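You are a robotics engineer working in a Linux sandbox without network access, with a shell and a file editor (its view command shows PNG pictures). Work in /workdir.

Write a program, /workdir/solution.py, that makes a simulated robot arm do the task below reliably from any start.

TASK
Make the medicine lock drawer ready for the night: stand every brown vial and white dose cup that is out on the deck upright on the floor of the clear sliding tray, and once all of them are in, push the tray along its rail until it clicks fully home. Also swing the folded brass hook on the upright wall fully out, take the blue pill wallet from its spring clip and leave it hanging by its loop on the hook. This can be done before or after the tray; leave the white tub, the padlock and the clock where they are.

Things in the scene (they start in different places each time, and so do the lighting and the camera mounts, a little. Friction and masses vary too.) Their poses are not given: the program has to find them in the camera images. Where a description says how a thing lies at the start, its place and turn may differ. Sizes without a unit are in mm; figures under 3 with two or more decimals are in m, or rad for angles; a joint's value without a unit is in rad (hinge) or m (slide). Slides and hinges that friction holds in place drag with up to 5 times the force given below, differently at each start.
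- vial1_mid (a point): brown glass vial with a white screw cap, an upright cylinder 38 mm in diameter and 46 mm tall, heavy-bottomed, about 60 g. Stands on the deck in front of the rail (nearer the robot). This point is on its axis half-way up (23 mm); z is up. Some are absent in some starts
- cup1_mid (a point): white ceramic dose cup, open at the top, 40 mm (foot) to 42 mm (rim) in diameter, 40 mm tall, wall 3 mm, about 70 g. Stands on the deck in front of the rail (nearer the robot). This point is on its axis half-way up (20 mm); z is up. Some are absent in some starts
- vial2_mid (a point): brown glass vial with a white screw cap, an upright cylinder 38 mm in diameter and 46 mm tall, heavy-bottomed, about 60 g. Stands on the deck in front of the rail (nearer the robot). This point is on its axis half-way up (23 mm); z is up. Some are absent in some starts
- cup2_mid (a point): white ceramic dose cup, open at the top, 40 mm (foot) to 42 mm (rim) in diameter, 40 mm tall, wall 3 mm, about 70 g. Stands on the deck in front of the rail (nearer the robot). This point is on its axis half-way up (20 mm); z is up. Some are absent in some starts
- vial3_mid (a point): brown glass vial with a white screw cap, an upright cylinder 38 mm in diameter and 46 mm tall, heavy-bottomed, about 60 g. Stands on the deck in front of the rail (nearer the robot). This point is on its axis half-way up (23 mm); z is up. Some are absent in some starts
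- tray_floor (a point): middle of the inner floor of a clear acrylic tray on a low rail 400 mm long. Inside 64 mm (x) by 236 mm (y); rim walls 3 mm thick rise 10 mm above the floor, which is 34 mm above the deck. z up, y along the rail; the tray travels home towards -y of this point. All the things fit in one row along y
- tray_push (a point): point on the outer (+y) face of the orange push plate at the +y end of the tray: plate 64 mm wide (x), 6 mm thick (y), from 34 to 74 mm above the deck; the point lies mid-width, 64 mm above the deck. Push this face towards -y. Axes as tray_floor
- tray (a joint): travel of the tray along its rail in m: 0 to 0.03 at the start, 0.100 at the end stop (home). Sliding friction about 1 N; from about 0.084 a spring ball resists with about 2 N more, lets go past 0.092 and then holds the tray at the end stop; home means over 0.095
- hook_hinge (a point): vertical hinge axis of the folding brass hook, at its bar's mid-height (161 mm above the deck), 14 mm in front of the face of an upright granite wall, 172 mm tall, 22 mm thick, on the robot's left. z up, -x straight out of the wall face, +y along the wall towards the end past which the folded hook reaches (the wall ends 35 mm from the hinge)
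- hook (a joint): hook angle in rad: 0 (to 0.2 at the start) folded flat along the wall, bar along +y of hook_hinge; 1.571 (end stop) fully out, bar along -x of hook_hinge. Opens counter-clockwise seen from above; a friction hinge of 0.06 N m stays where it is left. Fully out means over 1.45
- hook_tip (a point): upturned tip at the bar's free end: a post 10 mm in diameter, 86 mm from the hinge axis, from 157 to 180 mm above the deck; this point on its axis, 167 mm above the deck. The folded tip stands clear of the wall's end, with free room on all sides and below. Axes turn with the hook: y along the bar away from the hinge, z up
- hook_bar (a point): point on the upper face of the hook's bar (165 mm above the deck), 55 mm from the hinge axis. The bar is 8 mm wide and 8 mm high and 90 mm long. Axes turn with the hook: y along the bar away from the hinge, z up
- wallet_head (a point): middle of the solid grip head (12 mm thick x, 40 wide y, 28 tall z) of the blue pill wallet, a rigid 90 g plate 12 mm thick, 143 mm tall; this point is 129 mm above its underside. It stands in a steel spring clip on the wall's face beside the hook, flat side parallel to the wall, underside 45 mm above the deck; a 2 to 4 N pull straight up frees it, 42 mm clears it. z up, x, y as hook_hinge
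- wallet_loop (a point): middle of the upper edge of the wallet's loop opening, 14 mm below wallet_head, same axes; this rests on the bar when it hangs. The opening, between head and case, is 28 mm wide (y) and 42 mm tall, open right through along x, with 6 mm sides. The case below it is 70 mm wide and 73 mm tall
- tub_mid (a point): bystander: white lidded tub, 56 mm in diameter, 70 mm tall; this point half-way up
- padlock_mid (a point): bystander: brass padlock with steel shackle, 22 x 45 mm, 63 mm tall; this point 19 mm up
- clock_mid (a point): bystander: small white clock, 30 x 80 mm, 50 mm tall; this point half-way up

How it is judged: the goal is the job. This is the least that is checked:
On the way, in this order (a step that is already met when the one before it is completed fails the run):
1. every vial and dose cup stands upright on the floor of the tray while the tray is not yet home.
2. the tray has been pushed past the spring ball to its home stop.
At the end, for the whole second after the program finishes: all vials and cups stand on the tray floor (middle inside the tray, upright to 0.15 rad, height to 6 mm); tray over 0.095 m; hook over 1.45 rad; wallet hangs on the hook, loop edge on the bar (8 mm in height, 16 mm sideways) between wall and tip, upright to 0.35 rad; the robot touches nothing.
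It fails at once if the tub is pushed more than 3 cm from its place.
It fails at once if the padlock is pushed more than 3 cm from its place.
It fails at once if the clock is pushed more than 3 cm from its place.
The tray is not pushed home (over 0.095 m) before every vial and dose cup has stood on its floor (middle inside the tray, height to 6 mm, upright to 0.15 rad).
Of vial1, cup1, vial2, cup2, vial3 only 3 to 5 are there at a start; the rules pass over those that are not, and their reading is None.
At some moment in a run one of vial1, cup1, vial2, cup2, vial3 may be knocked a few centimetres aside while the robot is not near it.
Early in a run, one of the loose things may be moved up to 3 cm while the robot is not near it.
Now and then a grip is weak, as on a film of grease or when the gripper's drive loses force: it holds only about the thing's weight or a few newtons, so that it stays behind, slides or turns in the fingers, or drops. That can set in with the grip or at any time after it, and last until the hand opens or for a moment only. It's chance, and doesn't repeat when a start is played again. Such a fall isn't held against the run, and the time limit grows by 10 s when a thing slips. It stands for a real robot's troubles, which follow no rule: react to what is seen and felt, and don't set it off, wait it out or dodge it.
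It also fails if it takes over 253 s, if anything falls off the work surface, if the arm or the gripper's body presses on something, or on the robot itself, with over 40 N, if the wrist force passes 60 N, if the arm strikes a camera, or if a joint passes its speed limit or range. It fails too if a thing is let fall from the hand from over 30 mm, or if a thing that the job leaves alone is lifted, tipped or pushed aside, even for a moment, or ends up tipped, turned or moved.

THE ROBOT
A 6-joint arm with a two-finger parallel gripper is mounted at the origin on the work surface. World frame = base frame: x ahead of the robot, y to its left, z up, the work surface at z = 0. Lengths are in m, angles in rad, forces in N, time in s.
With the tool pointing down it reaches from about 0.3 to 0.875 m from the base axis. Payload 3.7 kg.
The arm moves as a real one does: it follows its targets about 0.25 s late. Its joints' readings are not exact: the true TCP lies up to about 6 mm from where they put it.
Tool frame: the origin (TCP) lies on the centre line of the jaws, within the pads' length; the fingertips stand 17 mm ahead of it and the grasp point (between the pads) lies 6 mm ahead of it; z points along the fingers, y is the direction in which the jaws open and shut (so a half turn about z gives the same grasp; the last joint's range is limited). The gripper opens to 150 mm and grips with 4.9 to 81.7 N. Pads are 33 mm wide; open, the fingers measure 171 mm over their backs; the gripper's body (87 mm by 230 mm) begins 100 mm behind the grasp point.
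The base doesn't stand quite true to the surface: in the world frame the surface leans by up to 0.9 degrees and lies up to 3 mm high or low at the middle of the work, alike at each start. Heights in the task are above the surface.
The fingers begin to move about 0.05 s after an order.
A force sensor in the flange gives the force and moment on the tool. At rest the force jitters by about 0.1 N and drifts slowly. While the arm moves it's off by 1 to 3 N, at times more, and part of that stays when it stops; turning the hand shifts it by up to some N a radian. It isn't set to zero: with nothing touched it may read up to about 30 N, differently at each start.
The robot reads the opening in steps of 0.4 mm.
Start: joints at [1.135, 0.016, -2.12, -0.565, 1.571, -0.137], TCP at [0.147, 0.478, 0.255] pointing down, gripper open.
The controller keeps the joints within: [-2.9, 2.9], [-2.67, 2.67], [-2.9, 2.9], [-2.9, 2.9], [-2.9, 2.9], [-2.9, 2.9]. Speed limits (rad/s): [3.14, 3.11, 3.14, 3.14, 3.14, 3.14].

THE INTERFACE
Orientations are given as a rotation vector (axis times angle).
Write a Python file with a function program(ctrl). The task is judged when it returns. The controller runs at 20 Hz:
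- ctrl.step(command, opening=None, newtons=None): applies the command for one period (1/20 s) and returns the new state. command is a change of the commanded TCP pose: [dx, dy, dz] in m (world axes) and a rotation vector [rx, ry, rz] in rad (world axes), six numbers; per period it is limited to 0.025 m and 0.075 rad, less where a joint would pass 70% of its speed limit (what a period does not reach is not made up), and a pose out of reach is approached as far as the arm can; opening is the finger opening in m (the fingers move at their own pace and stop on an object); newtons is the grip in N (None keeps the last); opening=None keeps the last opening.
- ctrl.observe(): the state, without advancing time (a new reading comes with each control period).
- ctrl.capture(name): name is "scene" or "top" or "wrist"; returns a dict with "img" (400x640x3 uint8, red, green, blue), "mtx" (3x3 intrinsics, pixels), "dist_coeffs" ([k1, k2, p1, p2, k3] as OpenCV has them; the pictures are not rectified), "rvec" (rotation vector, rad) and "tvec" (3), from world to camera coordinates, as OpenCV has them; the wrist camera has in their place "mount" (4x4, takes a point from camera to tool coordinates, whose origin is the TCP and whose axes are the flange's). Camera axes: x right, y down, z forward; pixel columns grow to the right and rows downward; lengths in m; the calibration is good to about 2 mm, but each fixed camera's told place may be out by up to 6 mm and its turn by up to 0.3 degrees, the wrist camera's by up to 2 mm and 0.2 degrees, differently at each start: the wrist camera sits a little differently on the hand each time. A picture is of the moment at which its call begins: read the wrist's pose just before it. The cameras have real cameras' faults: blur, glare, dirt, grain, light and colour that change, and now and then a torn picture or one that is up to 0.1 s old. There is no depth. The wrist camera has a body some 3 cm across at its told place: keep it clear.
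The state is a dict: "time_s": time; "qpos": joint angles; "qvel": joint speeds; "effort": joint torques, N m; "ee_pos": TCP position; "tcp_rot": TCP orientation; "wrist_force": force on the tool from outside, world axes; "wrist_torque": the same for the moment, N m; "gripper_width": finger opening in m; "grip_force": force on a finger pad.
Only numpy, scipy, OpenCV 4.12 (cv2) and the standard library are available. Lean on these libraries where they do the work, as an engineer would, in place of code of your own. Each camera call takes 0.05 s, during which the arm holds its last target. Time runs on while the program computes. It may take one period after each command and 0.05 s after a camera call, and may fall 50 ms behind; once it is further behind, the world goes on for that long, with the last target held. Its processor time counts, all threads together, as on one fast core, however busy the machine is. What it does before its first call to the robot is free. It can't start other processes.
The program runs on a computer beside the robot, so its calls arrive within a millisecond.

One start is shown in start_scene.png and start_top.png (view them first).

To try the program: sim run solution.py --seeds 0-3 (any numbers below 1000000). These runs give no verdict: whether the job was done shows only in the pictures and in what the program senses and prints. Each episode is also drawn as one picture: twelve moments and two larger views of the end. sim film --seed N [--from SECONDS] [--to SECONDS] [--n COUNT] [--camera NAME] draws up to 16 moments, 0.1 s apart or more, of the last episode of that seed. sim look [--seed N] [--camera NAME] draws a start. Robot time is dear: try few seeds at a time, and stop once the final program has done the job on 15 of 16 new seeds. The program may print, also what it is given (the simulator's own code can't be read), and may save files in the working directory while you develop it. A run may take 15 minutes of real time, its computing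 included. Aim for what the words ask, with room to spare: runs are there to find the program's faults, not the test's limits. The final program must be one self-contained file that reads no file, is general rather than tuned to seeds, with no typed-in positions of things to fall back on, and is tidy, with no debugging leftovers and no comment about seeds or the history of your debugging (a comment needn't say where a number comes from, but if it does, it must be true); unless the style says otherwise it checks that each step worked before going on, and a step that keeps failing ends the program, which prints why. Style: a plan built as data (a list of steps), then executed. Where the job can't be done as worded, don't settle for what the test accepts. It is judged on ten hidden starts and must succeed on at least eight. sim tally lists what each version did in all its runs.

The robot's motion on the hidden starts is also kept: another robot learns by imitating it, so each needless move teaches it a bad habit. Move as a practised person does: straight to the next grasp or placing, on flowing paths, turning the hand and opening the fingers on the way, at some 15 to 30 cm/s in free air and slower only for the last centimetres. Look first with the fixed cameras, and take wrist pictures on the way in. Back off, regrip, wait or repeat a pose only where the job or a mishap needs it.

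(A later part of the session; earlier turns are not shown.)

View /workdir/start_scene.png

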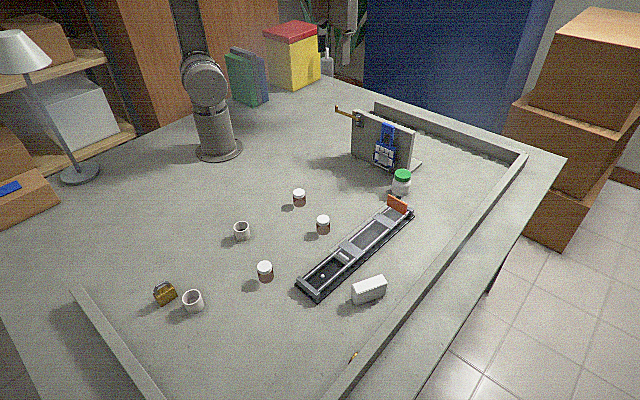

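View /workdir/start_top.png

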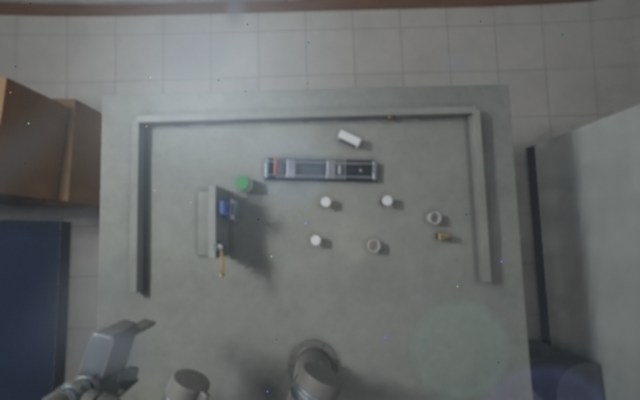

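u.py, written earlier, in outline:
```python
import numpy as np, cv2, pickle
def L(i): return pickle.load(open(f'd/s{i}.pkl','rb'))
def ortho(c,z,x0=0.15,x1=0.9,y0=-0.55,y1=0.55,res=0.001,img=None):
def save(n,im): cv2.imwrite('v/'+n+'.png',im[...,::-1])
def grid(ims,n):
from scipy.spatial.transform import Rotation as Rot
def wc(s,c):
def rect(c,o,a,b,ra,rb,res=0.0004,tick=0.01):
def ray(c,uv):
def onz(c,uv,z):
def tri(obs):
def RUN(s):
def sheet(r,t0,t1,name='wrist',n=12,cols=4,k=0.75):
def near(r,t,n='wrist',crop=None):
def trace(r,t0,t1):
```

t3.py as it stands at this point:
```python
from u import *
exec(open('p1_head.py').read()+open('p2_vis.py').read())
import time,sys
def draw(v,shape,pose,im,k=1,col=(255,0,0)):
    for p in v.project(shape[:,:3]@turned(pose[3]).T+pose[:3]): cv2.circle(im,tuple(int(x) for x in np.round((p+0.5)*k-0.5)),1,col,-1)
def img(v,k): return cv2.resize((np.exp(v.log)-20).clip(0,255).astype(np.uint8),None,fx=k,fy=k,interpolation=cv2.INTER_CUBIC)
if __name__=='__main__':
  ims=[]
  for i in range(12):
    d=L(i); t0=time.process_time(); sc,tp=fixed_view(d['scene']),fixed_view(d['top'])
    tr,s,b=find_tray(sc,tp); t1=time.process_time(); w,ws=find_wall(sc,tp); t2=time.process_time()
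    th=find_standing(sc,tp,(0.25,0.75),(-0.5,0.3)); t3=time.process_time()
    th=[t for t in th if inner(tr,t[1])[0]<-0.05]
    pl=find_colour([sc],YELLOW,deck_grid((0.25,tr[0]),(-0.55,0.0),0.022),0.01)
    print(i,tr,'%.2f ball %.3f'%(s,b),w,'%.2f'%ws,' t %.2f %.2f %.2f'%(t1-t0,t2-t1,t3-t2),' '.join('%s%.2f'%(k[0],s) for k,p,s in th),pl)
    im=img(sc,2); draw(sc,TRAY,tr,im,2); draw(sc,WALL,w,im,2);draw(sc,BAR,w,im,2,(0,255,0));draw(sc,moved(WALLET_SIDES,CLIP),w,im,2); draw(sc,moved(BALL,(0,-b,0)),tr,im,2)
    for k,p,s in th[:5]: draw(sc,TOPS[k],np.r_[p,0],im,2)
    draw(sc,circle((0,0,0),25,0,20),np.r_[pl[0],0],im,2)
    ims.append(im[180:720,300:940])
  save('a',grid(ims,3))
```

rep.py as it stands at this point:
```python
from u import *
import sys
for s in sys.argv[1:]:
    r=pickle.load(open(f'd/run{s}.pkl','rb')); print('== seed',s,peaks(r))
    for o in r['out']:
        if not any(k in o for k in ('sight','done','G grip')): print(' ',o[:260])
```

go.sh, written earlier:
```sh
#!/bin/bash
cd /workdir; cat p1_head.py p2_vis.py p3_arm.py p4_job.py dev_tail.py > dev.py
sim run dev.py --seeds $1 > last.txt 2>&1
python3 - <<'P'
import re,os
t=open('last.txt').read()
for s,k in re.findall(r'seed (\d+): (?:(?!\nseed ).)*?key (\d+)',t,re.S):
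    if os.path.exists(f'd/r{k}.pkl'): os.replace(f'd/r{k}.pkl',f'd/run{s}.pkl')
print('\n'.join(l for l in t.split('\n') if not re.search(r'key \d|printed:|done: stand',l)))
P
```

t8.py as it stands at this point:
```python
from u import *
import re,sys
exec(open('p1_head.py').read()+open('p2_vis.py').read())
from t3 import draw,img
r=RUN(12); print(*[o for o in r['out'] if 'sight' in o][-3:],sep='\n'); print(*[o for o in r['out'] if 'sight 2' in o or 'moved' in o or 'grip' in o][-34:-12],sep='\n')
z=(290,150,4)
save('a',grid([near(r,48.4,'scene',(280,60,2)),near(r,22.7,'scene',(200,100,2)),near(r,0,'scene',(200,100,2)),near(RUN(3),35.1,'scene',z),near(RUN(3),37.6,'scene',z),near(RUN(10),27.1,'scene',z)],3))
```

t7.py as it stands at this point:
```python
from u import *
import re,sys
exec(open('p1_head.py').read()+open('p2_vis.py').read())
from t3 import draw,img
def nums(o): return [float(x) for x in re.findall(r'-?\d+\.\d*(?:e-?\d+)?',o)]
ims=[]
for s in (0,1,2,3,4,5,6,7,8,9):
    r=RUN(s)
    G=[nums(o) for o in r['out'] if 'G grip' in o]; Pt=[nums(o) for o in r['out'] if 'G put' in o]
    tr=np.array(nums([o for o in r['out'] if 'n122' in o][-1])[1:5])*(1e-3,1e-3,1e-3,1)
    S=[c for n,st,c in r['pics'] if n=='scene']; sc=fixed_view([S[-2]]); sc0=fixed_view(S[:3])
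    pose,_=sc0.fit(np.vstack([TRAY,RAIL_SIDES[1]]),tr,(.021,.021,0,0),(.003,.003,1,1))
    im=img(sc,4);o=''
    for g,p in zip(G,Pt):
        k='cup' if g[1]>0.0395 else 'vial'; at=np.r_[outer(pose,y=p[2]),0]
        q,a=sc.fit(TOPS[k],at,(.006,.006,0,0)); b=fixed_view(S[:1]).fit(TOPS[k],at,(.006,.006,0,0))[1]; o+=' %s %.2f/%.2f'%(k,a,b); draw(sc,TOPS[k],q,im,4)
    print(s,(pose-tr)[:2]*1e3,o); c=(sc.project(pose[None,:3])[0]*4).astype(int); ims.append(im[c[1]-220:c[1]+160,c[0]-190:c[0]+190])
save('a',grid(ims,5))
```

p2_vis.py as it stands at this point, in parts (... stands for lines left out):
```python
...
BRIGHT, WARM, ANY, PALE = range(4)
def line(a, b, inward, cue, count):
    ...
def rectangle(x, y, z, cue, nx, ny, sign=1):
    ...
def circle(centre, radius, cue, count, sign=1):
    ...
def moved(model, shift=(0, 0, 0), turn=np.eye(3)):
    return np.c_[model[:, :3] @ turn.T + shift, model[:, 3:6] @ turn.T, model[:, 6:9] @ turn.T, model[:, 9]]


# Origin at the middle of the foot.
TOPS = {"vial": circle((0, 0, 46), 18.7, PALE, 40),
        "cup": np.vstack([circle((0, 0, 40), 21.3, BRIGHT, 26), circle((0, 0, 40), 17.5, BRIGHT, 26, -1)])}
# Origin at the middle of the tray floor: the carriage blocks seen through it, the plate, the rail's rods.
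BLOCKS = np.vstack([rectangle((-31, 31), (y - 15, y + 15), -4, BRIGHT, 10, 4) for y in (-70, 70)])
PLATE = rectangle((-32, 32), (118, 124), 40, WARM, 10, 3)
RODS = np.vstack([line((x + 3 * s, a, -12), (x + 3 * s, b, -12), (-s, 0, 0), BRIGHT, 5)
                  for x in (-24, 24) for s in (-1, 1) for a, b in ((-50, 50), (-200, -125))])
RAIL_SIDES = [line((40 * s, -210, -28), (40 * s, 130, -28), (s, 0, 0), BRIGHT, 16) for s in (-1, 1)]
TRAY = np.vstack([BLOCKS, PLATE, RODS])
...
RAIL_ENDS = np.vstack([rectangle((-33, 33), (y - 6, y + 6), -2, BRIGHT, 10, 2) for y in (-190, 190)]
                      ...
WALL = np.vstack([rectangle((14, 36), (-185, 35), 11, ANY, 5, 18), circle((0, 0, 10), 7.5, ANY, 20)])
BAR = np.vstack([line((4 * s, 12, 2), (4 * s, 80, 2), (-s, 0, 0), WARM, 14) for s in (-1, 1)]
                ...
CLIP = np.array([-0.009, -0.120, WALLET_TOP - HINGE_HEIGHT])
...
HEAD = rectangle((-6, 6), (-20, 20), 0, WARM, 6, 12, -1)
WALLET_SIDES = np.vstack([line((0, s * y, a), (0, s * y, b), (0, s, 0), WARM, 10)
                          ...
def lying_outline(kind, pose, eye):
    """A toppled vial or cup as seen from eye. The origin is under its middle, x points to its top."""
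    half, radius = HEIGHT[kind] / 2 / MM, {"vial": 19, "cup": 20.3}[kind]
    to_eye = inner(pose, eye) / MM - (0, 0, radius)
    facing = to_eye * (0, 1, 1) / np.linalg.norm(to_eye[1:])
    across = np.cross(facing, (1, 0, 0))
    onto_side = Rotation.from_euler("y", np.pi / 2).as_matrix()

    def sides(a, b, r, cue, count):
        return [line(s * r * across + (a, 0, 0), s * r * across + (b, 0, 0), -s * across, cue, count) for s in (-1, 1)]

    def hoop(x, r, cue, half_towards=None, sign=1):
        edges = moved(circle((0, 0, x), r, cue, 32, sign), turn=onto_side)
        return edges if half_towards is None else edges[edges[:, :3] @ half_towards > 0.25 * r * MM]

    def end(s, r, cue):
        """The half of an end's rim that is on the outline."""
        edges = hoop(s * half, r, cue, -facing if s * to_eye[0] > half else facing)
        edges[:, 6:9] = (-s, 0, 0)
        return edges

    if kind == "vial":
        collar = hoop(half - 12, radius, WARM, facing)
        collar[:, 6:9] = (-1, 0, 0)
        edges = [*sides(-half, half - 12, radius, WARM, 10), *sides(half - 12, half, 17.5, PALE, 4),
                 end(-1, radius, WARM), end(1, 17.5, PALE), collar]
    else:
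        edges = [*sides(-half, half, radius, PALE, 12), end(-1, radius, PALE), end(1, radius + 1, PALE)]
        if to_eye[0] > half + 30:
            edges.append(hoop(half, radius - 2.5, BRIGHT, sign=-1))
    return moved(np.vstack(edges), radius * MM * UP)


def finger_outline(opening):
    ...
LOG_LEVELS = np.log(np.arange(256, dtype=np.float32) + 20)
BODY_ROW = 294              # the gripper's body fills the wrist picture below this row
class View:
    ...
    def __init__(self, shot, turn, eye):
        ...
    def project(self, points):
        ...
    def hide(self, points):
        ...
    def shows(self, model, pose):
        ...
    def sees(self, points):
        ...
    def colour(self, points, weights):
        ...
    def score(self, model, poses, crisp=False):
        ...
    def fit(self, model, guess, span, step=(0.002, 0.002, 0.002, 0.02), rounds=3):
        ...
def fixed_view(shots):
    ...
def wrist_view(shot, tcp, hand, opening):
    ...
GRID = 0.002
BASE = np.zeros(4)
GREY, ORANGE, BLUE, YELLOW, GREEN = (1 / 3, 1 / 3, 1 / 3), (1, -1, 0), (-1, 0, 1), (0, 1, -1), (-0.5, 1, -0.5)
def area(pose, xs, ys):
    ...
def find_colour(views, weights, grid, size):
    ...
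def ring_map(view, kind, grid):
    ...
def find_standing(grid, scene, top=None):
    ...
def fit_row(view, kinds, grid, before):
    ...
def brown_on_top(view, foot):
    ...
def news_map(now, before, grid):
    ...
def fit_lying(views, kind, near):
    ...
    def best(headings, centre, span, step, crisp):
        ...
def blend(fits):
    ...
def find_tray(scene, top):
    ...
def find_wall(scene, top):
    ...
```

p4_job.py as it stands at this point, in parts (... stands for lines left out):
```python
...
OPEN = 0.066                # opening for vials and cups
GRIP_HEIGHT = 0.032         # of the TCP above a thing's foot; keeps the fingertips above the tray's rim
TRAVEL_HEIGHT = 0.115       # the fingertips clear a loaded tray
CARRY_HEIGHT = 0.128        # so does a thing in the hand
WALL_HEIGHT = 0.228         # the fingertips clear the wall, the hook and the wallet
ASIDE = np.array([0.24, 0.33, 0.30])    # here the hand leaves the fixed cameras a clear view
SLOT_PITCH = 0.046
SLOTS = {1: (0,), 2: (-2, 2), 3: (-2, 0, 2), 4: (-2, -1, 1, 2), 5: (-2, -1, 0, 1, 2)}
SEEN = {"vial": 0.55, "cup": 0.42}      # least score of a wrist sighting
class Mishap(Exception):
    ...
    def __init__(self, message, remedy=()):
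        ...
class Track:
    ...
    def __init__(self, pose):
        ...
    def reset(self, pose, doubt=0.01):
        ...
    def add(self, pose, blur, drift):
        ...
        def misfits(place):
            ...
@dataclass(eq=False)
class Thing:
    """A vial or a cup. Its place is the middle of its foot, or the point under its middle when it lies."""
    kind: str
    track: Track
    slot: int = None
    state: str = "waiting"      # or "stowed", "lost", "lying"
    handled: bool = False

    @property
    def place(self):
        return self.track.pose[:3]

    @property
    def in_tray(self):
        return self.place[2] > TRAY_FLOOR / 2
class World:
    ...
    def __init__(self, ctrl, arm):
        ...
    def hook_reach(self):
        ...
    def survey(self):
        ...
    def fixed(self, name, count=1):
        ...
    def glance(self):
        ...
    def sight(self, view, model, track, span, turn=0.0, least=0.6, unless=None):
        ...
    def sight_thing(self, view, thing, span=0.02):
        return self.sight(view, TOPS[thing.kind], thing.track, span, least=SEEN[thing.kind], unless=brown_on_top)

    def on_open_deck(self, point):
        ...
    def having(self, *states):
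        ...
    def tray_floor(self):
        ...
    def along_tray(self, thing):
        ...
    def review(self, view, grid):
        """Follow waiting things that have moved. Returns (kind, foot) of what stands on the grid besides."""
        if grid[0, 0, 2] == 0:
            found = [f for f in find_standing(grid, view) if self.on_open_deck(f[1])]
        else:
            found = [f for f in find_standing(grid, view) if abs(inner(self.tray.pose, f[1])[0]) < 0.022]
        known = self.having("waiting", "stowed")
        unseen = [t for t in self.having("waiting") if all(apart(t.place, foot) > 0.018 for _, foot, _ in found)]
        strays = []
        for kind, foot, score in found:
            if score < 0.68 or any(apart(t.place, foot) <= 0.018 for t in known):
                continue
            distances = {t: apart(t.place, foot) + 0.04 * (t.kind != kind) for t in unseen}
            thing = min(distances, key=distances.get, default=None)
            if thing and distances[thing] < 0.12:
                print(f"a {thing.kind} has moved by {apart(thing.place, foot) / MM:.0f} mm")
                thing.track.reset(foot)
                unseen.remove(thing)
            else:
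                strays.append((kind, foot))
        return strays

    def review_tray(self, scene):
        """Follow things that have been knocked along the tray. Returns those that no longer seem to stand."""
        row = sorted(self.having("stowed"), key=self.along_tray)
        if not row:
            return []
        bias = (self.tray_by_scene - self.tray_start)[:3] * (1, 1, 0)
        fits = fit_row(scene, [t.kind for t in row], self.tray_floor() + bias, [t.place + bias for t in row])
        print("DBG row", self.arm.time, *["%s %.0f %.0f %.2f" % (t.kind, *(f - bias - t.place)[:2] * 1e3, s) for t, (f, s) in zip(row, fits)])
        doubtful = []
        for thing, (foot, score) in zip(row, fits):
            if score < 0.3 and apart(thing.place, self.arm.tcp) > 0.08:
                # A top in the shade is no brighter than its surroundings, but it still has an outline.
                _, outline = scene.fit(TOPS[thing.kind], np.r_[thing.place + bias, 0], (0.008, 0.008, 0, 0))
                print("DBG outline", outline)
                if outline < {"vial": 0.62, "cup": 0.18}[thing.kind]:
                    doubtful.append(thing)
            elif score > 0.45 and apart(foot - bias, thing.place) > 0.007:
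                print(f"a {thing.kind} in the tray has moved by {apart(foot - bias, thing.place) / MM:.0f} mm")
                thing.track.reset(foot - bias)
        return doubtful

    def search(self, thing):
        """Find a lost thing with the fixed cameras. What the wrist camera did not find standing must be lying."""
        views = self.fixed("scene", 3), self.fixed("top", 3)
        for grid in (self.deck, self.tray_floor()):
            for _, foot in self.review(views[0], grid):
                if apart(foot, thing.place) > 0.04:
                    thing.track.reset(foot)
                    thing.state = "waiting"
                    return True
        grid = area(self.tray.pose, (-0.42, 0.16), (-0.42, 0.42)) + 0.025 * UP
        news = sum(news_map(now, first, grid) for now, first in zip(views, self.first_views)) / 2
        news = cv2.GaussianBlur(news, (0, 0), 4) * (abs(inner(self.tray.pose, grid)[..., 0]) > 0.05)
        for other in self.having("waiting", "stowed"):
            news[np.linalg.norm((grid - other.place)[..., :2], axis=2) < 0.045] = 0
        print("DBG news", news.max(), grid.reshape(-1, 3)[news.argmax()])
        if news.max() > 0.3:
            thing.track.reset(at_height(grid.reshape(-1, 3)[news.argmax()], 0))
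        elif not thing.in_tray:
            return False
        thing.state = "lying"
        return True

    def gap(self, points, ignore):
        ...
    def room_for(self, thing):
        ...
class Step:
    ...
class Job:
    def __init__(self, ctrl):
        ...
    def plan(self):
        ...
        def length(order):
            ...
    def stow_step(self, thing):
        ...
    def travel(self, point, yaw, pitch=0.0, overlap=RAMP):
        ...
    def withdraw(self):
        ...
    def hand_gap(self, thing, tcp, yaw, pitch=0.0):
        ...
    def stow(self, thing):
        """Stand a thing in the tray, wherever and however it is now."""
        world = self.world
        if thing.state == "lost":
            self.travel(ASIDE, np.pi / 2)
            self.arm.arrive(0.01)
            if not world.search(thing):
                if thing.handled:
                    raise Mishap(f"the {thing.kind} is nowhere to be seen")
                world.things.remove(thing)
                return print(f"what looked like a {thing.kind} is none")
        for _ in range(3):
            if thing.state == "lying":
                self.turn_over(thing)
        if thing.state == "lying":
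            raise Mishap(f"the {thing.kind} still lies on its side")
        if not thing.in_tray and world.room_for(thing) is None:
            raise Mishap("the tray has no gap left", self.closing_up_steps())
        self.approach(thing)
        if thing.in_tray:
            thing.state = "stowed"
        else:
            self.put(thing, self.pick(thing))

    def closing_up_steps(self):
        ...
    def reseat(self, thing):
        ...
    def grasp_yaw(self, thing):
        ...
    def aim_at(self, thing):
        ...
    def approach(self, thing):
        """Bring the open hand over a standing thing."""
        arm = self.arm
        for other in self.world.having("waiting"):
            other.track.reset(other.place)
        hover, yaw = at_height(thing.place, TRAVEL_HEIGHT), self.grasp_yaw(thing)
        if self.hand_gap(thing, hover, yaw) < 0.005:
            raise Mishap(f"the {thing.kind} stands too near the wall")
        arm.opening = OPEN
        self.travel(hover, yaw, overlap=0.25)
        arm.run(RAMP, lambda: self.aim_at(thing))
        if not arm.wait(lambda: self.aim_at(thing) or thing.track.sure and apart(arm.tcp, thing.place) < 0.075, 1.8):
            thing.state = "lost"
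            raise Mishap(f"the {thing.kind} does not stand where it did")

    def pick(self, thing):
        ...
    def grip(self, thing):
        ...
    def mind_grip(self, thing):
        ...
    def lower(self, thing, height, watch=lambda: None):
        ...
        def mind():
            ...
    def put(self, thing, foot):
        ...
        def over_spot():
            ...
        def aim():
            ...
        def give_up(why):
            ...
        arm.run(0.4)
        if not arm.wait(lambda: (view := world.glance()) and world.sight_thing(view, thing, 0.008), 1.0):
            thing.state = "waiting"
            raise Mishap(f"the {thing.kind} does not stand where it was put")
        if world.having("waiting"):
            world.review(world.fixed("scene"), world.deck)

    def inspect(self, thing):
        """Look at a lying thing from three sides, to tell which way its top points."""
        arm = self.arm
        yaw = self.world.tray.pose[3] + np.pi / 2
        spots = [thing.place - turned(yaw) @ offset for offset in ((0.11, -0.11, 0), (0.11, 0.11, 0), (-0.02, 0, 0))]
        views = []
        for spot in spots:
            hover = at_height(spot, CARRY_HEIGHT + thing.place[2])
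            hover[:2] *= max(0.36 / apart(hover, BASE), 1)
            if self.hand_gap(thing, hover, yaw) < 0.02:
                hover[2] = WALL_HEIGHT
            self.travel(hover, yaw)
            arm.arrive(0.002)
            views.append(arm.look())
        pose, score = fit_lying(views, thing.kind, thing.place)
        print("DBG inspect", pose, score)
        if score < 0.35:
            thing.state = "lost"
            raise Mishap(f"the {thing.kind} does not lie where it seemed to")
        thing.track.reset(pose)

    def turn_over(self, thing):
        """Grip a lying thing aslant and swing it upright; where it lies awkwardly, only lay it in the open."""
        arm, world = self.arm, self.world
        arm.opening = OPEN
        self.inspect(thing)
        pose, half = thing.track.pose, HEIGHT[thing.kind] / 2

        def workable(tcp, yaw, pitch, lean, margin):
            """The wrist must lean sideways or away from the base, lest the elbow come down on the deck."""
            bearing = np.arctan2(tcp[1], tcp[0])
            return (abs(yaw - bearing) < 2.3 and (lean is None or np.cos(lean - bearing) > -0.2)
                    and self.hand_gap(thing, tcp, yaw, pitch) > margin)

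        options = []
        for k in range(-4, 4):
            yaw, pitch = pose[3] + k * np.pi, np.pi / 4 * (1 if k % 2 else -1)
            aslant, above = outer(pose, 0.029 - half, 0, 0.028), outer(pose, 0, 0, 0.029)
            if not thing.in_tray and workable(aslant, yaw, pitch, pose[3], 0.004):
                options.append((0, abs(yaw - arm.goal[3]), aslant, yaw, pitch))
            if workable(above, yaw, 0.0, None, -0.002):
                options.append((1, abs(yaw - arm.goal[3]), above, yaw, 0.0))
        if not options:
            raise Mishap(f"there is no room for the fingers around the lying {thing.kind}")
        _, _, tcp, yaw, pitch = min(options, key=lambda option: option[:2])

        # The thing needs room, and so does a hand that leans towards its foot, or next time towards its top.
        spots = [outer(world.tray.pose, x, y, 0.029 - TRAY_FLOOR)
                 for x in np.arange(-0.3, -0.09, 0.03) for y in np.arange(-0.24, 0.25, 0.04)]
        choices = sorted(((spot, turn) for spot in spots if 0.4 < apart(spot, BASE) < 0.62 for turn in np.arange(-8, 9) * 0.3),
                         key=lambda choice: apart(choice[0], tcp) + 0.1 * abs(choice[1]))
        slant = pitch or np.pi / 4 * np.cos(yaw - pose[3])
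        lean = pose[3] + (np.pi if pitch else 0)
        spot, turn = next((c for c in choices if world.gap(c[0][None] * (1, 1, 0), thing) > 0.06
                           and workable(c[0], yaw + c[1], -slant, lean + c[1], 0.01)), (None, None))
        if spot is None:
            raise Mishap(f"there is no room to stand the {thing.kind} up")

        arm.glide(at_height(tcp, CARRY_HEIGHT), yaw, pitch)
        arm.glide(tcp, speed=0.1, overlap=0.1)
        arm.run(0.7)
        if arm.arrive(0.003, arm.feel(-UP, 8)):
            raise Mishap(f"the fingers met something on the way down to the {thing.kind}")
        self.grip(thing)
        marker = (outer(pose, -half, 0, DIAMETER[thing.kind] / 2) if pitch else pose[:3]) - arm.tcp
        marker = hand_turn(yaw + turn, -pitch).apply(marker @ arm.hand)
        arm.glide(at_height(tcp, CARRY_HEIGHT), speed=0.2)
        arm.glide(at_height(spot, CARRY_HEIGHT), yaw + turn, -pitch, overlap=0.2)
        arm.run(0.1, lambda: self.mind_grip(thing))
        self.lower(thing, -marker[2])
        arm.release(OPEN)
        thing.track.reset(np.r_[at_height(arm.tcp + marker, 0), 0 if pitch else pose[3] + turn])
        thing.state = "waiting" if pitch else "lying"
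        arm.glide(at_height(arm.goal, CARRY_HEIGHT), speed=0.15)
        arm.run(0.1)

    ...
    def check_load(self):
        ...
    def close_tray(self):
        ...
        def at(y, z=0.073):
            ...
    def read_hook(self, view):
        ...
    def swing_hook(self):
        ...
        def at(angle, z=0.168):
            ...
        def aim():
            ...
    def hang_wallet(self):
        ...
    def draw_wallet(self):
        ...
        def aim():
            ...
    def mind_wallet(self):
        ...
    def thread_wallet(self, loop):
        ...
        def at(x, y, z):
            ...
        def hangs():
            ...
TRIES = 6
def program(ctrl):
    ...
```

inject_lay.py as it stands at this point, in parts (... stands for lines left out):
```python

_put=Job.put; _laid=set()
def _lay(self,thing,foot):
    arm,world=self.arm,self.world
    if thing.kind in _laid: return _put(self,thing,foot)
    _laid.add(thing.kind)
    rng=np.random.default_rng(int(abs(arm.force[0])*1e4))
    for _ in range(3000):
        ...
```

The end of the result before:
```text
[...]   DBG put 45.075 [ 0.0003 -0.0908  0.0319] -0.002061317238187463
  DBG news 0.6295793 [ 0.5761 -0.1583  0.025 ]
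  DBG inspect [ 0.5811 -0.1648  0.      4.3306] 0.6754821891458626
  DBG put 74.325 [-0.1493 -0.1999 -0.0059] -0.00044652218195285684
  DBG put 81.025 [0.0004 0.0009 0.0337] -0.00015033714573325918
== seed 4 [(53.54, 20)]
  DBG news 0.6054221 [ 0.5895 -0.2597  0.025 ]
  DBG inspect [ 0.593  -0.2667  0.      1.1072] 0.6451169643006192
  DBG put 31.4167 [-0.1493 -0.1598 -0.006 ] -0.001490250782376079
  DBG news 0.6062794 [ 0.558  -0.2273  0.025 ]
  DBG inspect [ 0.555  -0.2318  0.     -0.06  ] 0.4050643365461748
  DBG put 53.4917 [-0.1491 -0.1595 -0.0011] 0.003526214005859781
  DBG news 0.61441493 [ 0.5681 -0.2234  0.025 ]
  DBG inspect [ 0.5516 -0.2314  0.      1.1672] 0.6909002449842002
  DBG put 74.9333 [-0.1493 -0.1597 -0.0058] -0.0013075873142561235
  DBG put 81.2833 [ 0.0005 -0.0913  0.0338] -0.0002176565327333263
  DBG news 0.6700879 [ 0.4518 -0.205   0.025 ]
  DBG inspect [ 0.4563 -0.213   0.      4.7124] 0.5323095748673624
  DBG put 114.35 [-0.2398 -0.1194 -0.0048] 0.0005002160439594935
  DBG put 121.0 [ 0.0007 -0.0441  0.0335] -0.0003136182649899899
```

```bash
cd /workdir; for s in 7 8 11 4; do cp d/run$s.pkl d/runM$s.pkl; done; cat > t11.py <<'E'
from u import *
import re
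from t3 import draw,img
exec(open('p1_head.py').read()+open('p2_vis.py').read())
def nums(o): return [float(x) for x in re.findall(r'-?\d+\.\d*(?:e-?\d+)?',o)]
def wv(st,c): return wrist_view(c,DECK_TURN.T@(st['ee_pos']-DECK_ORIGIN),DECK_TURN.T@Rot.from_rotvec(st['tcp_rot']).as_matrix(),st['gripper_width'])
ims=[]
for s,ks in (('M7','vc'),('M8','vccc'),('M11','vc'),('M4','cccv')):
    r=RUN(s); P=r['pics']; idx=[i for i in range(3,len(P)-3) if P[i-1][0]=='top' and P[i][0]=='wrist' and P[i][1]['ee_pos'][2]>0.1 and P[i][1]['time_s']>10 and abs(P[i][1]['qvel']).max()<0.06]
    N=[nums(o) for o in r['out'] if 'news' in o]
    for i,n,k in zip(idx,N,ks):
        k={'v':'vial','c':'cup'}[k]; V=[wv(st,c) for _,st,c in P[i:i+3]]; pose,sc=fit_lying(V,k,np.r_[n[1:3],0]); print(s,k,pose,round(sc,2))
        if k=='cup':
          for v in V:
            im=cv2.copyMakeBorder(img(v,3),200,200,200,200,0); c=(v.project(pose[None,:3]+0.02*UP)[0]*3).astype(int); im2=img(v,3); draw(v,lying_outline(k,pose,v.eye),pose,im2,3); im[200:-200,200:-200]=im2; ims.append(im[c[1]+40:c[1]+360,c[0]+40:c[0]+360])
save('a',grid(ims,6))
E
python3 t11.py
```

View /workdir/v/a.png

```text
M7 vial [ 0.4128 -0.1402  0.      4.8542] 0.51
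M7 cup [ 0.3884 -0.1897  0.      4.7124] 0.67
M8 vial [ 0.316  -0.3212  0.      4.5924] 0.58
M8 cup [ 0.3429 -0.2729  0.      5.6396] 0.43
M8 cup [ 0.3671 -0.264   0.      4.5924] 0.42
M8 cup [ 0.349  -0.2793  0.      4.047 ] 0.57
M11 vial [0.4239 0.0942 0.     5.0342] 0.56
M11 cup [ 0.5816 -0.1663  0.      4.3306] 0.64
M4 cup [ 0.593  -0.2657  0.      4.2488] 0.56
M4 cup [ 0.555  -0.2308  0.     -0.06  ] 0.41
M4 cup [ 0.5516 -0.2304  0.      1.1672] 0.61
M4 vial [ 0.4563 -0.212   0.      4.7124] 0.47
```

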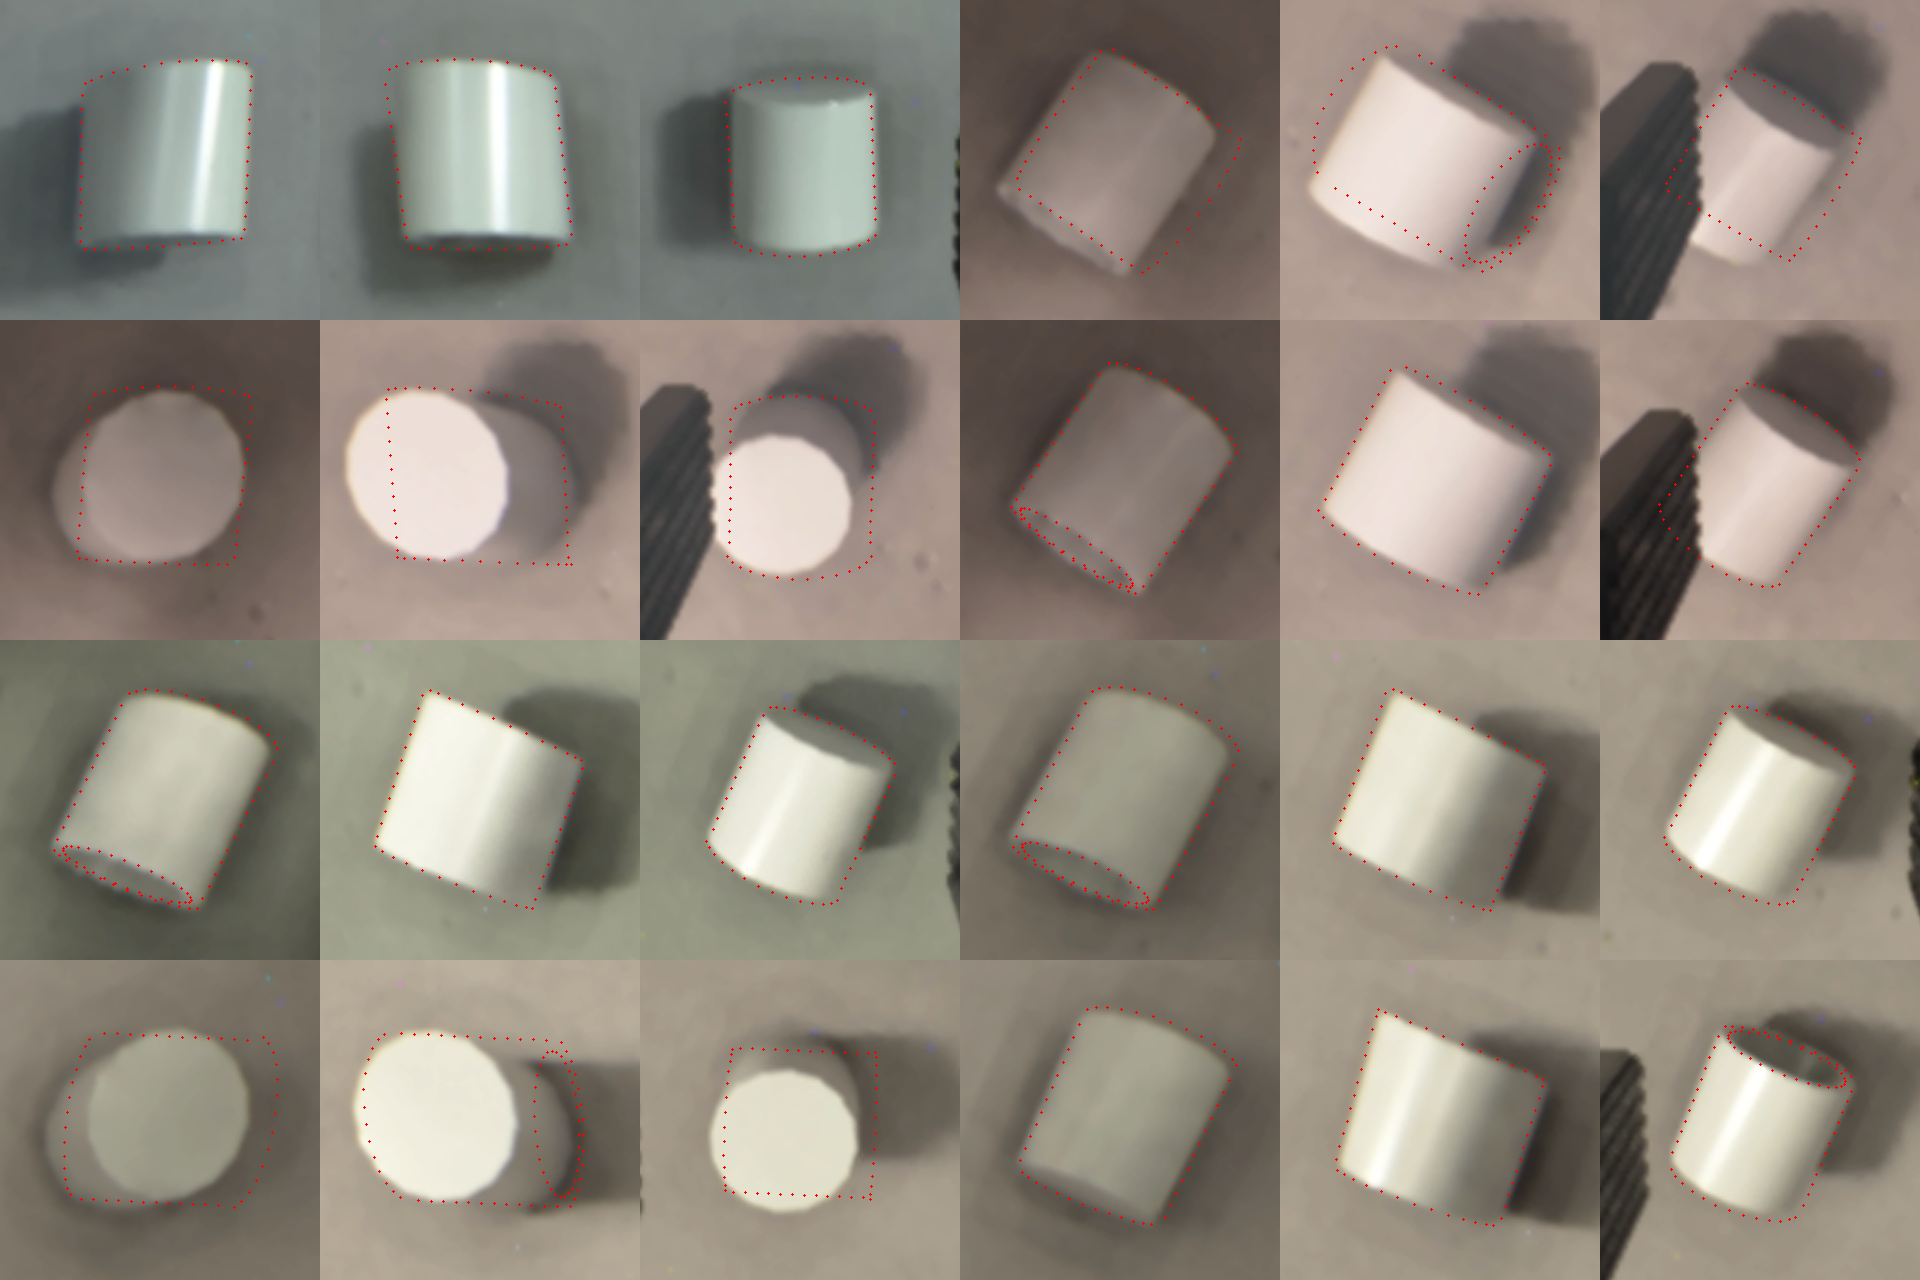

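```bash
cd /workdir; python3 - <<'E'
s=open('p2_vis.py').read()
def rep(a,b):
    global s
    assert a in s,a
    s=s.replace(a,b)
rep('''        if to_eye[0] > half + 30:
            edges.append(hoop(half, radius - 2.5, BRIGHT, sign=-1))
''','''        edges += [hoop(s * half, radius, ANY, facing) for s in (-1, 1) if s * to_eye[0] > half + 30]
''')
rep('''    onto_side = Rotation.from_euler("y", np.pi / 2).as_matrix()
''','')
rep('''    def hoop(x, r, cue, half_towards=None, sign=1):
        edges = moved(circle((0, 0, x), r, cue, 32, sign), turn=onto_side)
        return edges if half_towards is None else edges[edges[:, :3] @ half_towards > 0.25 * r * MM]
''','''    def hoop(x, r, cue, towards):
        edges = moved(circle((0, 0, x), r, cue, 32), turn=ONTO_SIDE)
        return edges[edges[:, :3] @ towards > 0.25 * r * MM]
''')
rep('''# Origin at the middle of the tray floor''','''ONTO_SIDE = Rotation.from_euler("y", np.pi / 2).as_matrix()
LYING_MOUTH = moved(TOPS["cup"], (-0.02, 0, 0.021), ONTO_SIDE)
# Origin at the middle of the tray floor''')
open('p2_vis.py','w').write(s)
s=open('p4_job.py').read()
a=s.index('    def inspect(self');b=s.index('    def turn_over')
s=s[:a]+'''    def inspect(self, thing):
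        """Look at a lying thing from three sides, and at both ends of a cup, to tell which way its top points."""
        arm = self.arm

        def view_from(offset, yaw):
            hover = thing.place - turned(yaw) @ (*offset, -TRAVEL_HEIGHT)
            hover[:2] *= np.clip(apart(hover, BASE), 0.36, 0.8) / apart(hover, BASE)
            if self.hand_gap(thing, hover, yaw) < 0.015:
                hover[2] = WALL_HEIGHT
            self.travel(hover, yaw)
            arm.arrive(0.003)
            return arm.look()

        views = [view_from(offset, np.pi / 2) for offset in ((0.11, -0.11), (0.11, 0.11), (-0.02, 0))]
        pose, score = fit_lying(views, thing.kind, thing.place)
        print("DBG inspect", pose, score)
        if score < 0.33:
            thing.state = "lost"
            raise Mishap(f"the {thing.kind} does not lie where it seemed to")
        thing.track.reset(pose)
        if thing.kind == "cup":
            yaw = (pose[3] + np.pi) % np.pi - np.pi / 2 + np.pi * (pose[3] % np.pi < 1.0)
            ends = [pose + (0, 0, 0, turn) for turn in (0, np.pi)]
            mouths = [view_from((0.06, 0.18 * np.sin(yaw - end[3])), yaw).fit(LYING_MOUTH, end, (0.004, 0.004, 0, 0.1))[1]
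                      for end in ends]
            print("DBG mouths", mouths)
            thing.track.reset(ends[np.argmax(mouths)])

'''+s[b:]
rep('yaw = (pose[3] + np.pi) % np.pi - np.pi / 2 + np.pi * (pose[3] % np.pi < 1.0)','yaw = (pose[3] + np.pi / 2 + 1.0) % np.pi - 1.0')
rep('0.18 * np.sin(yaw - end[3])','0.18 * np.sin(yaw - end[3])')
open('p4_job.py','w').write(s)
E
python3 - <<'E'
import numpy as np
# sign check: camera must be displaced towards the end's heading
for h in (0.3,2.0,4.0,5.5):
    yaw=(h+np.pi/2+1)%np.pi-1; c,s=np.cos(yaw),np.sin(yaw)
    d=-np.array([[c,-s],[s,c]])@(0,0.18*np.sin(yaw-h)); print(round(yaw,2),d@(np.cos(h),np.sin(h)))
E
python3 t11.py; sed -i "s/^_put=Job.put; _laid=set()/_put=Job.put; _laid=KINDS/" inject_lay.py; sed "s/KINDS/{'vial'}/" inject_lay.py > inject_cup.py;  ./go.sh 8,4,2 inject_cup.py | grep -v drawn; python3 rep.py 8 4 2| grep -E "==|news|insp|put|mouth"
```

```text
1.87 0.18
0.43 0.18000000000000002
-0.71 0.18
0.79 0.18
M7 vial [ 0.4128 -0.1402  0.      4.8542] 0.51
M7 cup [ 0.3884 -0.1897  0.      4.7124] 0.66
M8 vial [ 0.316  -0.3212  0.      4.5924] 0.58
M8 cup [ 0.3429 -0.2759  0.      0.9872] 0.48
M8 cup [ 0.3611 -0.2635  0.      2.9398] 0.42
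M8 cup [ 0.349  -0.2793  0.      4.0688] 0.66
M11 vial [0.4239 0.0942 0.     5.0342] 0.56
M11 cup [ 0.5816 -0.1658  0.      4.3306] 0.7
M4 cup [ 0.593  -0.2657  0.      1.1072] 0.63
M4 cup [ 0.5505 -0.2303  0.      3.0816] 0.42
M4 cup [ 0.5516 -0.2304  0.      1.1672] 0.64
M4 vial [ 0.4563 -0.212   0.      4.7124] 0.47
seed 8: ran (45.01 s, 0.66 s of it while the program computed)
  peaks (forces smoothed over 0.04 s; joint_speed as a share of its limit): {'wrist_N': 6.53, 'joint_speed': 0.36}
    a cup has moved by 69 mm
    a cup has moved by 22 mm
      6.0 s  failed to stand a cup in the tray: the cup does not stand where it did
    LAY cup [ 0.3979 -0.1595  0.034 ] top heading 4.545792233304185
     20.1 s  failed to stand a cup in the tray: the cup slipped from the fingers
     22.2 s  failed to stand a cup in the tray: the cup does not stand where it did
    a vial has moved by 72 mm
    a cup has moved by 78 mm
    a cup has moved by 18 mm
     29.3 s  failed to stand a cup in the tray: the cup does not stand where it did
     36.3 s  failed to stand a cup in the tray: the cup does not stand where it did
    a cup has moved by 30 mm
     43.5 s  failed to stand a cup in the tray: the cup does not stand where it did
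    Giving up: could not stand a cup in the tray in 6 tries; the cup does not stand where it did.
seed 4: ran (50.72 s, 0.77 s of it while the program computed)
  peaks (forces smoothed over 0.04 s; joint_speed as a share of its limit): {'wrist_N': 7.22, 'joint_speed': 0.45}
    LAY cup [ 0.4555 -0.2162  0.034 ] top heading -0.7713869794568553
     14.1 s  failed to stand a cup in the tray: the cup slipped from the fingers
     16.1 s  failed to stand a cup in the tray: the cup does not stand where it did
     48.0 s  failed to check the tray once more: not everything is seen to stand in the tray
     48.8 s  failed to check the tray once more: not everything is seen to stand in the tray
     49.0 s  failed to check the tray once more: not everything is seen to stand in the tray
     49.1 s  failed to check the tray once more: not everything is seen to stand in the tray
     49.2 s  failed to check the tray once more: not everything is seen to stand in the tray
     49.3 s  failed to check the tray once more: not everything is seen to stand in the tray
    Giving up: could not check the tray once more in 6 tries; not everything is seen to stand in the tray.
seed 2: ran (68.87 s, 1.17 s of it while the program computed)
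  peaks (forces smoothed over 0.04 s; joint_speed as a share of its limit): {'wrist_N': 7.95, 'joint_speed': 0.52}
    LAY cup [ 0.4825 -0.1597  0.034 ] top heading 4.5610242249375075
     10.9 s  failed to stand a cup in the tray: the cup slipped from the fingers
    a cup has moved by 22 mm
     12.9 s  failed to stand a cup in the tray: the cup does not stand where it did
     21.3 s  failed to stand a cup in the tray: the cup does not lie where it seemed to
     37.6 s  failed to stand a cup in the tray: the fingers missed the cup
    The tray is loaded and home, and the wallet hangs on the hook.
3 run

== seed 8 []
== seed 4 []
  DBG news 0.67329943 [ 0.4662 -0.2138  0.025 ]
  DBG inspect [ 0.4632 -0.2143  0.      2.4162] 0.6833942627586579
  DBG mouths [0.24622267943162185, 0.5326994015620306]
  DBG put 37.05 [-0.2398 -0.1597 -0.0041] 0.000742130487514172
  DBG put 47.65 [ 0.0009 -0.0912  0.0337] -0.000339959604476206
== seed 2 []
  DBG news 0.6388508 [ 0.5584 -0.0404  0.025 ]
  DBG inspect [ 0.5534 -0.0119  0.      4.3906] 0.27026910337276017
  DBG news 0.641149 [ 0.4891 -0.1436  0.025 ]
  DBG inspect [ 0.4851 -0.1456  0.      2.9998] 0.4182509711541465
  DBG mouths [0.09819641480079064, 0.10138830771813026]
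  DBG inspect [ 0.4781 -0.1581  0.      4.6524] 0.7428954735314598
  DBG mouths [0.34109702477088344, 0.1415876425229586]
  DBG put 56.1833 [-0.2094  0.0403 -0.0064] -0.0011076495738902362
  DBG put 66.5833 [ 0.0007 -0.0917  0.0337] -0.000229000893382722
```

```bash
cd /workdir; cp d/run2.pkl d/runM2.pkl; sed -i "s/for s,ks in .*/for s,ks in (('M2','ccc'),):/" t11.py; python3 t11.py
```

View /workdir/v/a.png

```text
M2 cup [ 0.5509 -0.0119  0.      4.1888] 0.28
M2 cup [ 0.4851 -0.1466  0.      2.9998] 0.41
```

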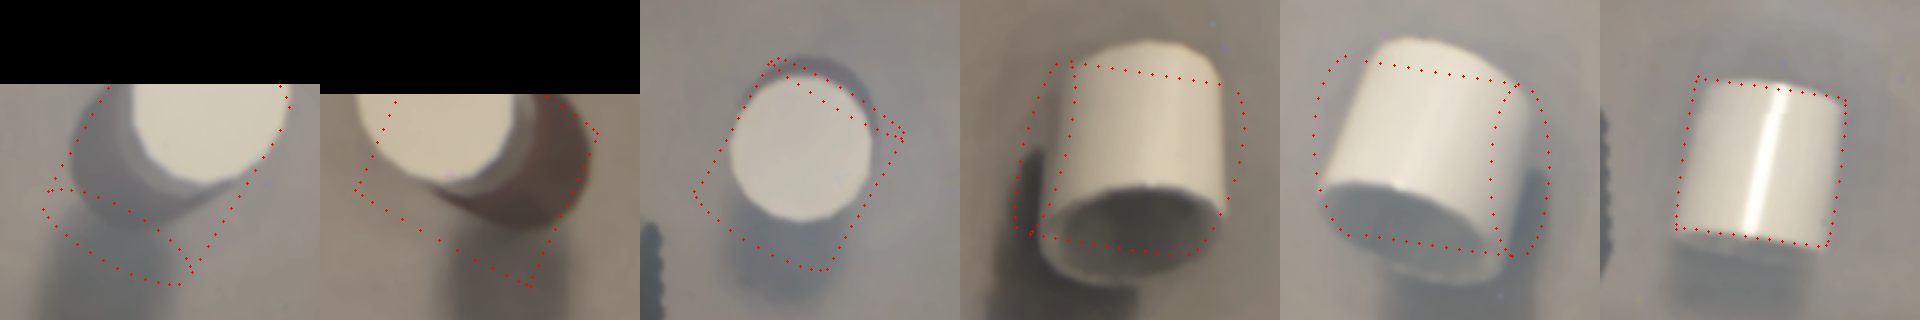

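```bash
cd /workdir; python3 - <<'E'
s=open('p4_job.py').read()
def rep(a,b):
    global s
    assert a in s,a
    s=s.replace(a,b)
rep('''            distances = {t: apart(t.place, foot) + 0.04 * (t.kind != kind) for t in unseen}
            thing = min(distances, key=distances.get, default=None)
            if thing and distances[thing] < 0.12:
''','''            thing = min((t for t in unseen if t.kind == kind), key=lambda t: apart(t.place, foot), default=None)
            if thing and apart(thing.place, foot) < 0.13:
''')
rep('''            for _, foot in self.review(views[0], grid):
                if apart(foot, thing.place) > 0.04:''','''            for kind, foot in self.review(views[0], grid):
                if kind == thing.kind and apart(foot, thing.place) > 0.04:''')
rep('''    handled: bool = False
''','''    handled: bool = False
    seen_at: float = 0.0        # when the wrist camera last saw it stand
''')
rep('''        return self.sight(view, TOPS[thing.kind], thing.track, span, least=SEEN[thing.kind], unless=brown_on_top)
''','''        seen = self.sight(view, TOPS[thing.kind], thing.track, span, least=SEEN[thing.kind], unless=brown_on_top)
        if seen:
            thing.seen_at = self.arm.time
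        return seen
''')
rep('if score < 0.3 and apart(thing.place, self.arm.tcp) > 0.08:','if score < 0.3 and self.arm.time - thing.seen_at > 6:')
rep('''        pose, score = fit_lying(views, thing.kind, thing.place)
''','''        if all(self.world.sight_thing(view, thing, 0.03) for view in views):
            thing.state = "waiting"
            return
        pose, score = fit_lying(views, thing.kind, thing.place)
''')
rep('''        arm.opening = OPEN
        self.inspect(thing)
        pose, half''','''        pose, half''')
rep('''            if thing.state == "lying":
                self.turn_over(thing)
''','''            if thing.state == "lying":
                self.inspect(thing)
            if thing.state == "lying":
                self.turn_over(thing)
''')
rep('''        views = [view_from(offset''','''        arm.opening = OPEN
        views = [view_from(offset''')
open('p4_job.py','w').write(s)
E
./go.sh 12-23 | grep -v drawn; python3 rep.py $(seq 12 23) | grep -E "==|outline|again|swing|push|hang|put" | awk '/put/{ if ($NF>0.0015) print; next} {print}'
```

```text
seed 12: ran (49.64 s, 0.49 s of it while the program computed)
  peaks (forces smoothed over 0.04 s; joint_speed as a share of its limit): {'wrist_N': 14.18, 'joint_speed': 0.41}
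    a vial has moved by 76 mm
    The tray is loaded and home, and the wallet hangs on the hook.
seed 13: ran (52.22 s, 0.52 s of it while the program computed)
  peaks (forces smoothed over 0.04 s; joint_speed as a share of its limit): {'wrist_N': 14.38, 'joint_speed': 0.41}
    a vial in the tray has moved by 16 mm
    a cup in the tray has moved by 11 mm
    The tray is loaded and home, and the wallet hangs on the hook.
seed 14: ran (45.8 s, 0.5 s of it while the program computed)
  peaks (forces smoothed over 0.04 s; joint_speed as a share of its limit): {'wrist_N': 19.28, 'joint_speed': 0.42}
    The tray is loaded and home, and the wallet hangs on the hook.
seed 15: stopped at 38.22 s: the force at the wrist passed 60 N (38.22 s, 0.53 s of it while the program computed)
  peaks (forces smoothed over 0.04 s; joint_speed as a share of its limit): {'wrist_N': 62.98, 'joint_speed': 0.29}
      4.7 s  failed to stand a cup in the tray: the cup slipped from the fingers
     14.5 s  failed to stand a vial in the tray: the vial slipped from the fingers
    a vial has moved by 83 mm
     28.6 s  failed to stand a vial in the tray: the vial does not stand where it did
     38.2 s  failed to stand a vial in the tray: the fingers met something on the way down to the vial
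seed 16: ran (39.86 s, 0.51 s of it while the program computed)
  peaks (forces smoothed over 0.04 s; joint_speed as a share of its limit): {'wrist_N': 16.71, 'joint_speed': 0.4}
    The tray is loaded and home, and the wallet hangs on the hook.
seed 17: ran (48.27 s, 0.47 s of it while the program computed)
  peaks (forces smoothed over 0.04 s; joint_speed as a share of its limit): {'wrist_N': 20.73, 'joint_speed': 0.43}
     16.9 s  failed to stand a vial in the tray: the vial slipped from the fingers
     28.3 s  failed to push the tray home: not everything is seen to stand in the tray
    a cup in the tray has moved by 10 mm
    The tray is loaded and home, and the wallet hangs on the hook.
seed 18: ran (50.65 s, 0.25 s of it while the program computed)
  peaks (forces smoothed over 0.04 s; joint_speed as a share of its limit): {'wrist_N': 19.79, 'joint_speed': 0.4}
    a vial in the tray has moved by 19 mm
    The tray is loaded and home, and the wallet hangs on the hook.
seed 19: ran (40.18 s, 0.57 s of it while the program computed)
  peaks (forces smoothed over 0.04 s; joint_speed as a share of its limit): {'wrist_N': 18.47, 'joint_speed': 0.4}
    a cup has moved by 47 mm
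    The tray is loaded and home, and the wallet hangs on the hook.
seed 20: ran (41.2 s, 0.45 s of it while the program computed)
  peaks (forces smoothed over 0.04 s; joint_speed as a share of its limit): {'wrist_N': 19.32, 'joint_speed': 0.38}
    a vial has moved by 21 mm
    The tray is loaded and home, and the wallet hangs on the hook.
seed 21: ran (38.03 s, 0.23 s of it while the program computed)
  peaks (forces smoothed over 0.04 s; joint_speed as a share of its limit): {'wrist_N': 18.25, 'joint_speed': 0.44}
    The tray is loaded and home, and the wallet hangs on the hook.
seed 22: stopped at 34.87 s: the force at the wrist passed 60 N (34.87 s, 0.53 s of it while the program computed)
  peaks (forces smoothed over 0.04 s; joint_speed as a share of its limit): {'wrist_N': 60.79, 'joint_speed': 0.31}
     29.5 s  failed to push the tray home: not everything is seen to stand in the tray
     32.2 s  failed to stand a vial in the tray: the fingers missed the vial
seed 23: ran (115.32 s, 1.42 s of it while the program computed)
  peaks (forces smoothed over 0.04 s; joint_speed as a share of its limit): {'wrist_N': 37.7, 'joint_speed': 0.32}
      5.5 s  failed to stand a cup in the tray: the cup slipped from the fingers
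     32.1 s  failed to stand a vial in the tray: the tray has no gap left
     47.6 s  failed to stand a vial in the tray: the tray has no gap left
     62.7 s  failed to stand a vial in the tray: the tray has no gap left
     77.9 s  failed to stand a vial in the tray: the tray has no gap left
     93.0 s  failed to stand a vial in the tray: the tray has no gap left
    112.6 s  failed to stand a vial in the tray: the tray has no gap left
    Giving up: could not stand a vial in the tray in 6 tries; the tray has no gap left.
12 run

== seed 12 [(34.46, 12), (40.11, 13)]
  DBG push True -0.0001261019228523258 34.3083
  DBG swing True [ 0.0009 -0.0005  0.0008] 40.0083
  DBG hang True 0.00015964436059245912 47.3083
  The tray is loaded and home, and the wallet hangs on the hook.
== seed 13 [(42.79, 12)]
  DBG push True 9.795457833948473e-05 37.2417
  DBG swing True [0.0008 0.0001 0.0006] 42.6917
  DBG hang True 0.00014174761633231614 49.8417
  The tray is loaded and home, and the wallet hangs on the hook.
== seed 14 [(30.86, 18), (36.36, 14)]
  DBG push True 0.0005428803900438678 30.7583
  DBG swing True [ 0.0005 -0.0003  0.0004] 36.2083
  DBG hang True 9.621932768724695e-05 43.4333
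  The tray is loaded and home, and the wallet hangs on the hook.
== seed 15 [(38.18, 25)]
== seed 16 [(24.78, 15), (30.53, 13)]
  DBG push True 0.0019141094290170968 24.6833
  DBG swing True [ 0.0007 -0.0006  0.0005] 30.4333
  DBG hang True 0.00016282080144952582 37.5833
  The tray is loaded and home, and the wallet hangs on the hook.
== seed 17 [(33.51, 19), (38.91, 12)]
  DBG outline 0.13951701384324294
   28.3 s  failed to push the tray home: not everything is seen to stand in the tray
  DBG push True 0.00018110536132016908 33.3583
  DBG swing True [0.001  0.0001 0.0006] 38.8083
  DBG hang True 0.00016170544249538565 45.9583
  The tray is loaded and home, and the wallet hangs on the hook.
== seed 18 [(36.44, 18), (41.34, 14)]
  DBG push True 0.0008743342802513265 36.2917
  DBG swing True [0.0009 0.0008 0.0004] 41.1917
  DBG hang True 0.00013084118861181326 48.3417
  The tray is loaded and home, and the wallet hangs on the hook.
== seed 19 [(24.95, 17)]
  DBG push True 0.0006411831027134246 24.8
  DBG swing True [ 0.0007 -0.0004  0.0006] 30.7
  DBG hang True 0.00011520118346972086 37.85
  The tray is loaded and home, and the wallet hangs on the hook.
== seed 20 [(25.96, 18)]
  DBG push True 0.000887493822418553 25.8583
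  DBG swing True [ 0.0007 -0.0005  0.0005] 31.7083
  DBG hang True 0.00015832134476714832 38.8583
  The tray is loaded and home, and the wallet hangs on the hook.
== seed 21 [(23.73, 19), (28.73, 15)]
  DBG push True -9.066329937466866e-05 23.625
  DBG swing True [0.001  0.0002 0.0007] 28.625
  DBG hang True 0.0001353390684465383 35.775
  The tray is loaded and home, and the wallet hangs on the hook.
== seed 22 []
  DBG outline 0.7569897174835205
   29.5 s  failed to push the tray home: not everything is seen to stand in the tray
== seed 23 [(35.58, 37), (40.41, 40), (42.46, 14), (45.07, 39), (51.07, 27), (55.68, 39), (60.38, 40), (66.13, 33), (70.77, 40), (75.48, 39), (81.44, 22), (85.94, 28), (90.59, 40), (101.29, 28), (105.84, 39), (110.34, 34)]
  DBG outline 0.0
  DBG outline 0.0
  DBG put 42.4083 [0.0069 0.0177 0.0366] 0.00409252101123328
  DBG outline 0.0
  DBG outline 0.0
  DBG outline 0.0
  DBG outline 0.0
  DBG outline 0.0
  DBG outline 0.0
  DBG outline 0.0
  DBG outline 0.0
  DBG outline 0.0
  DBG outline 0.0
  DBG outline 0.0
```

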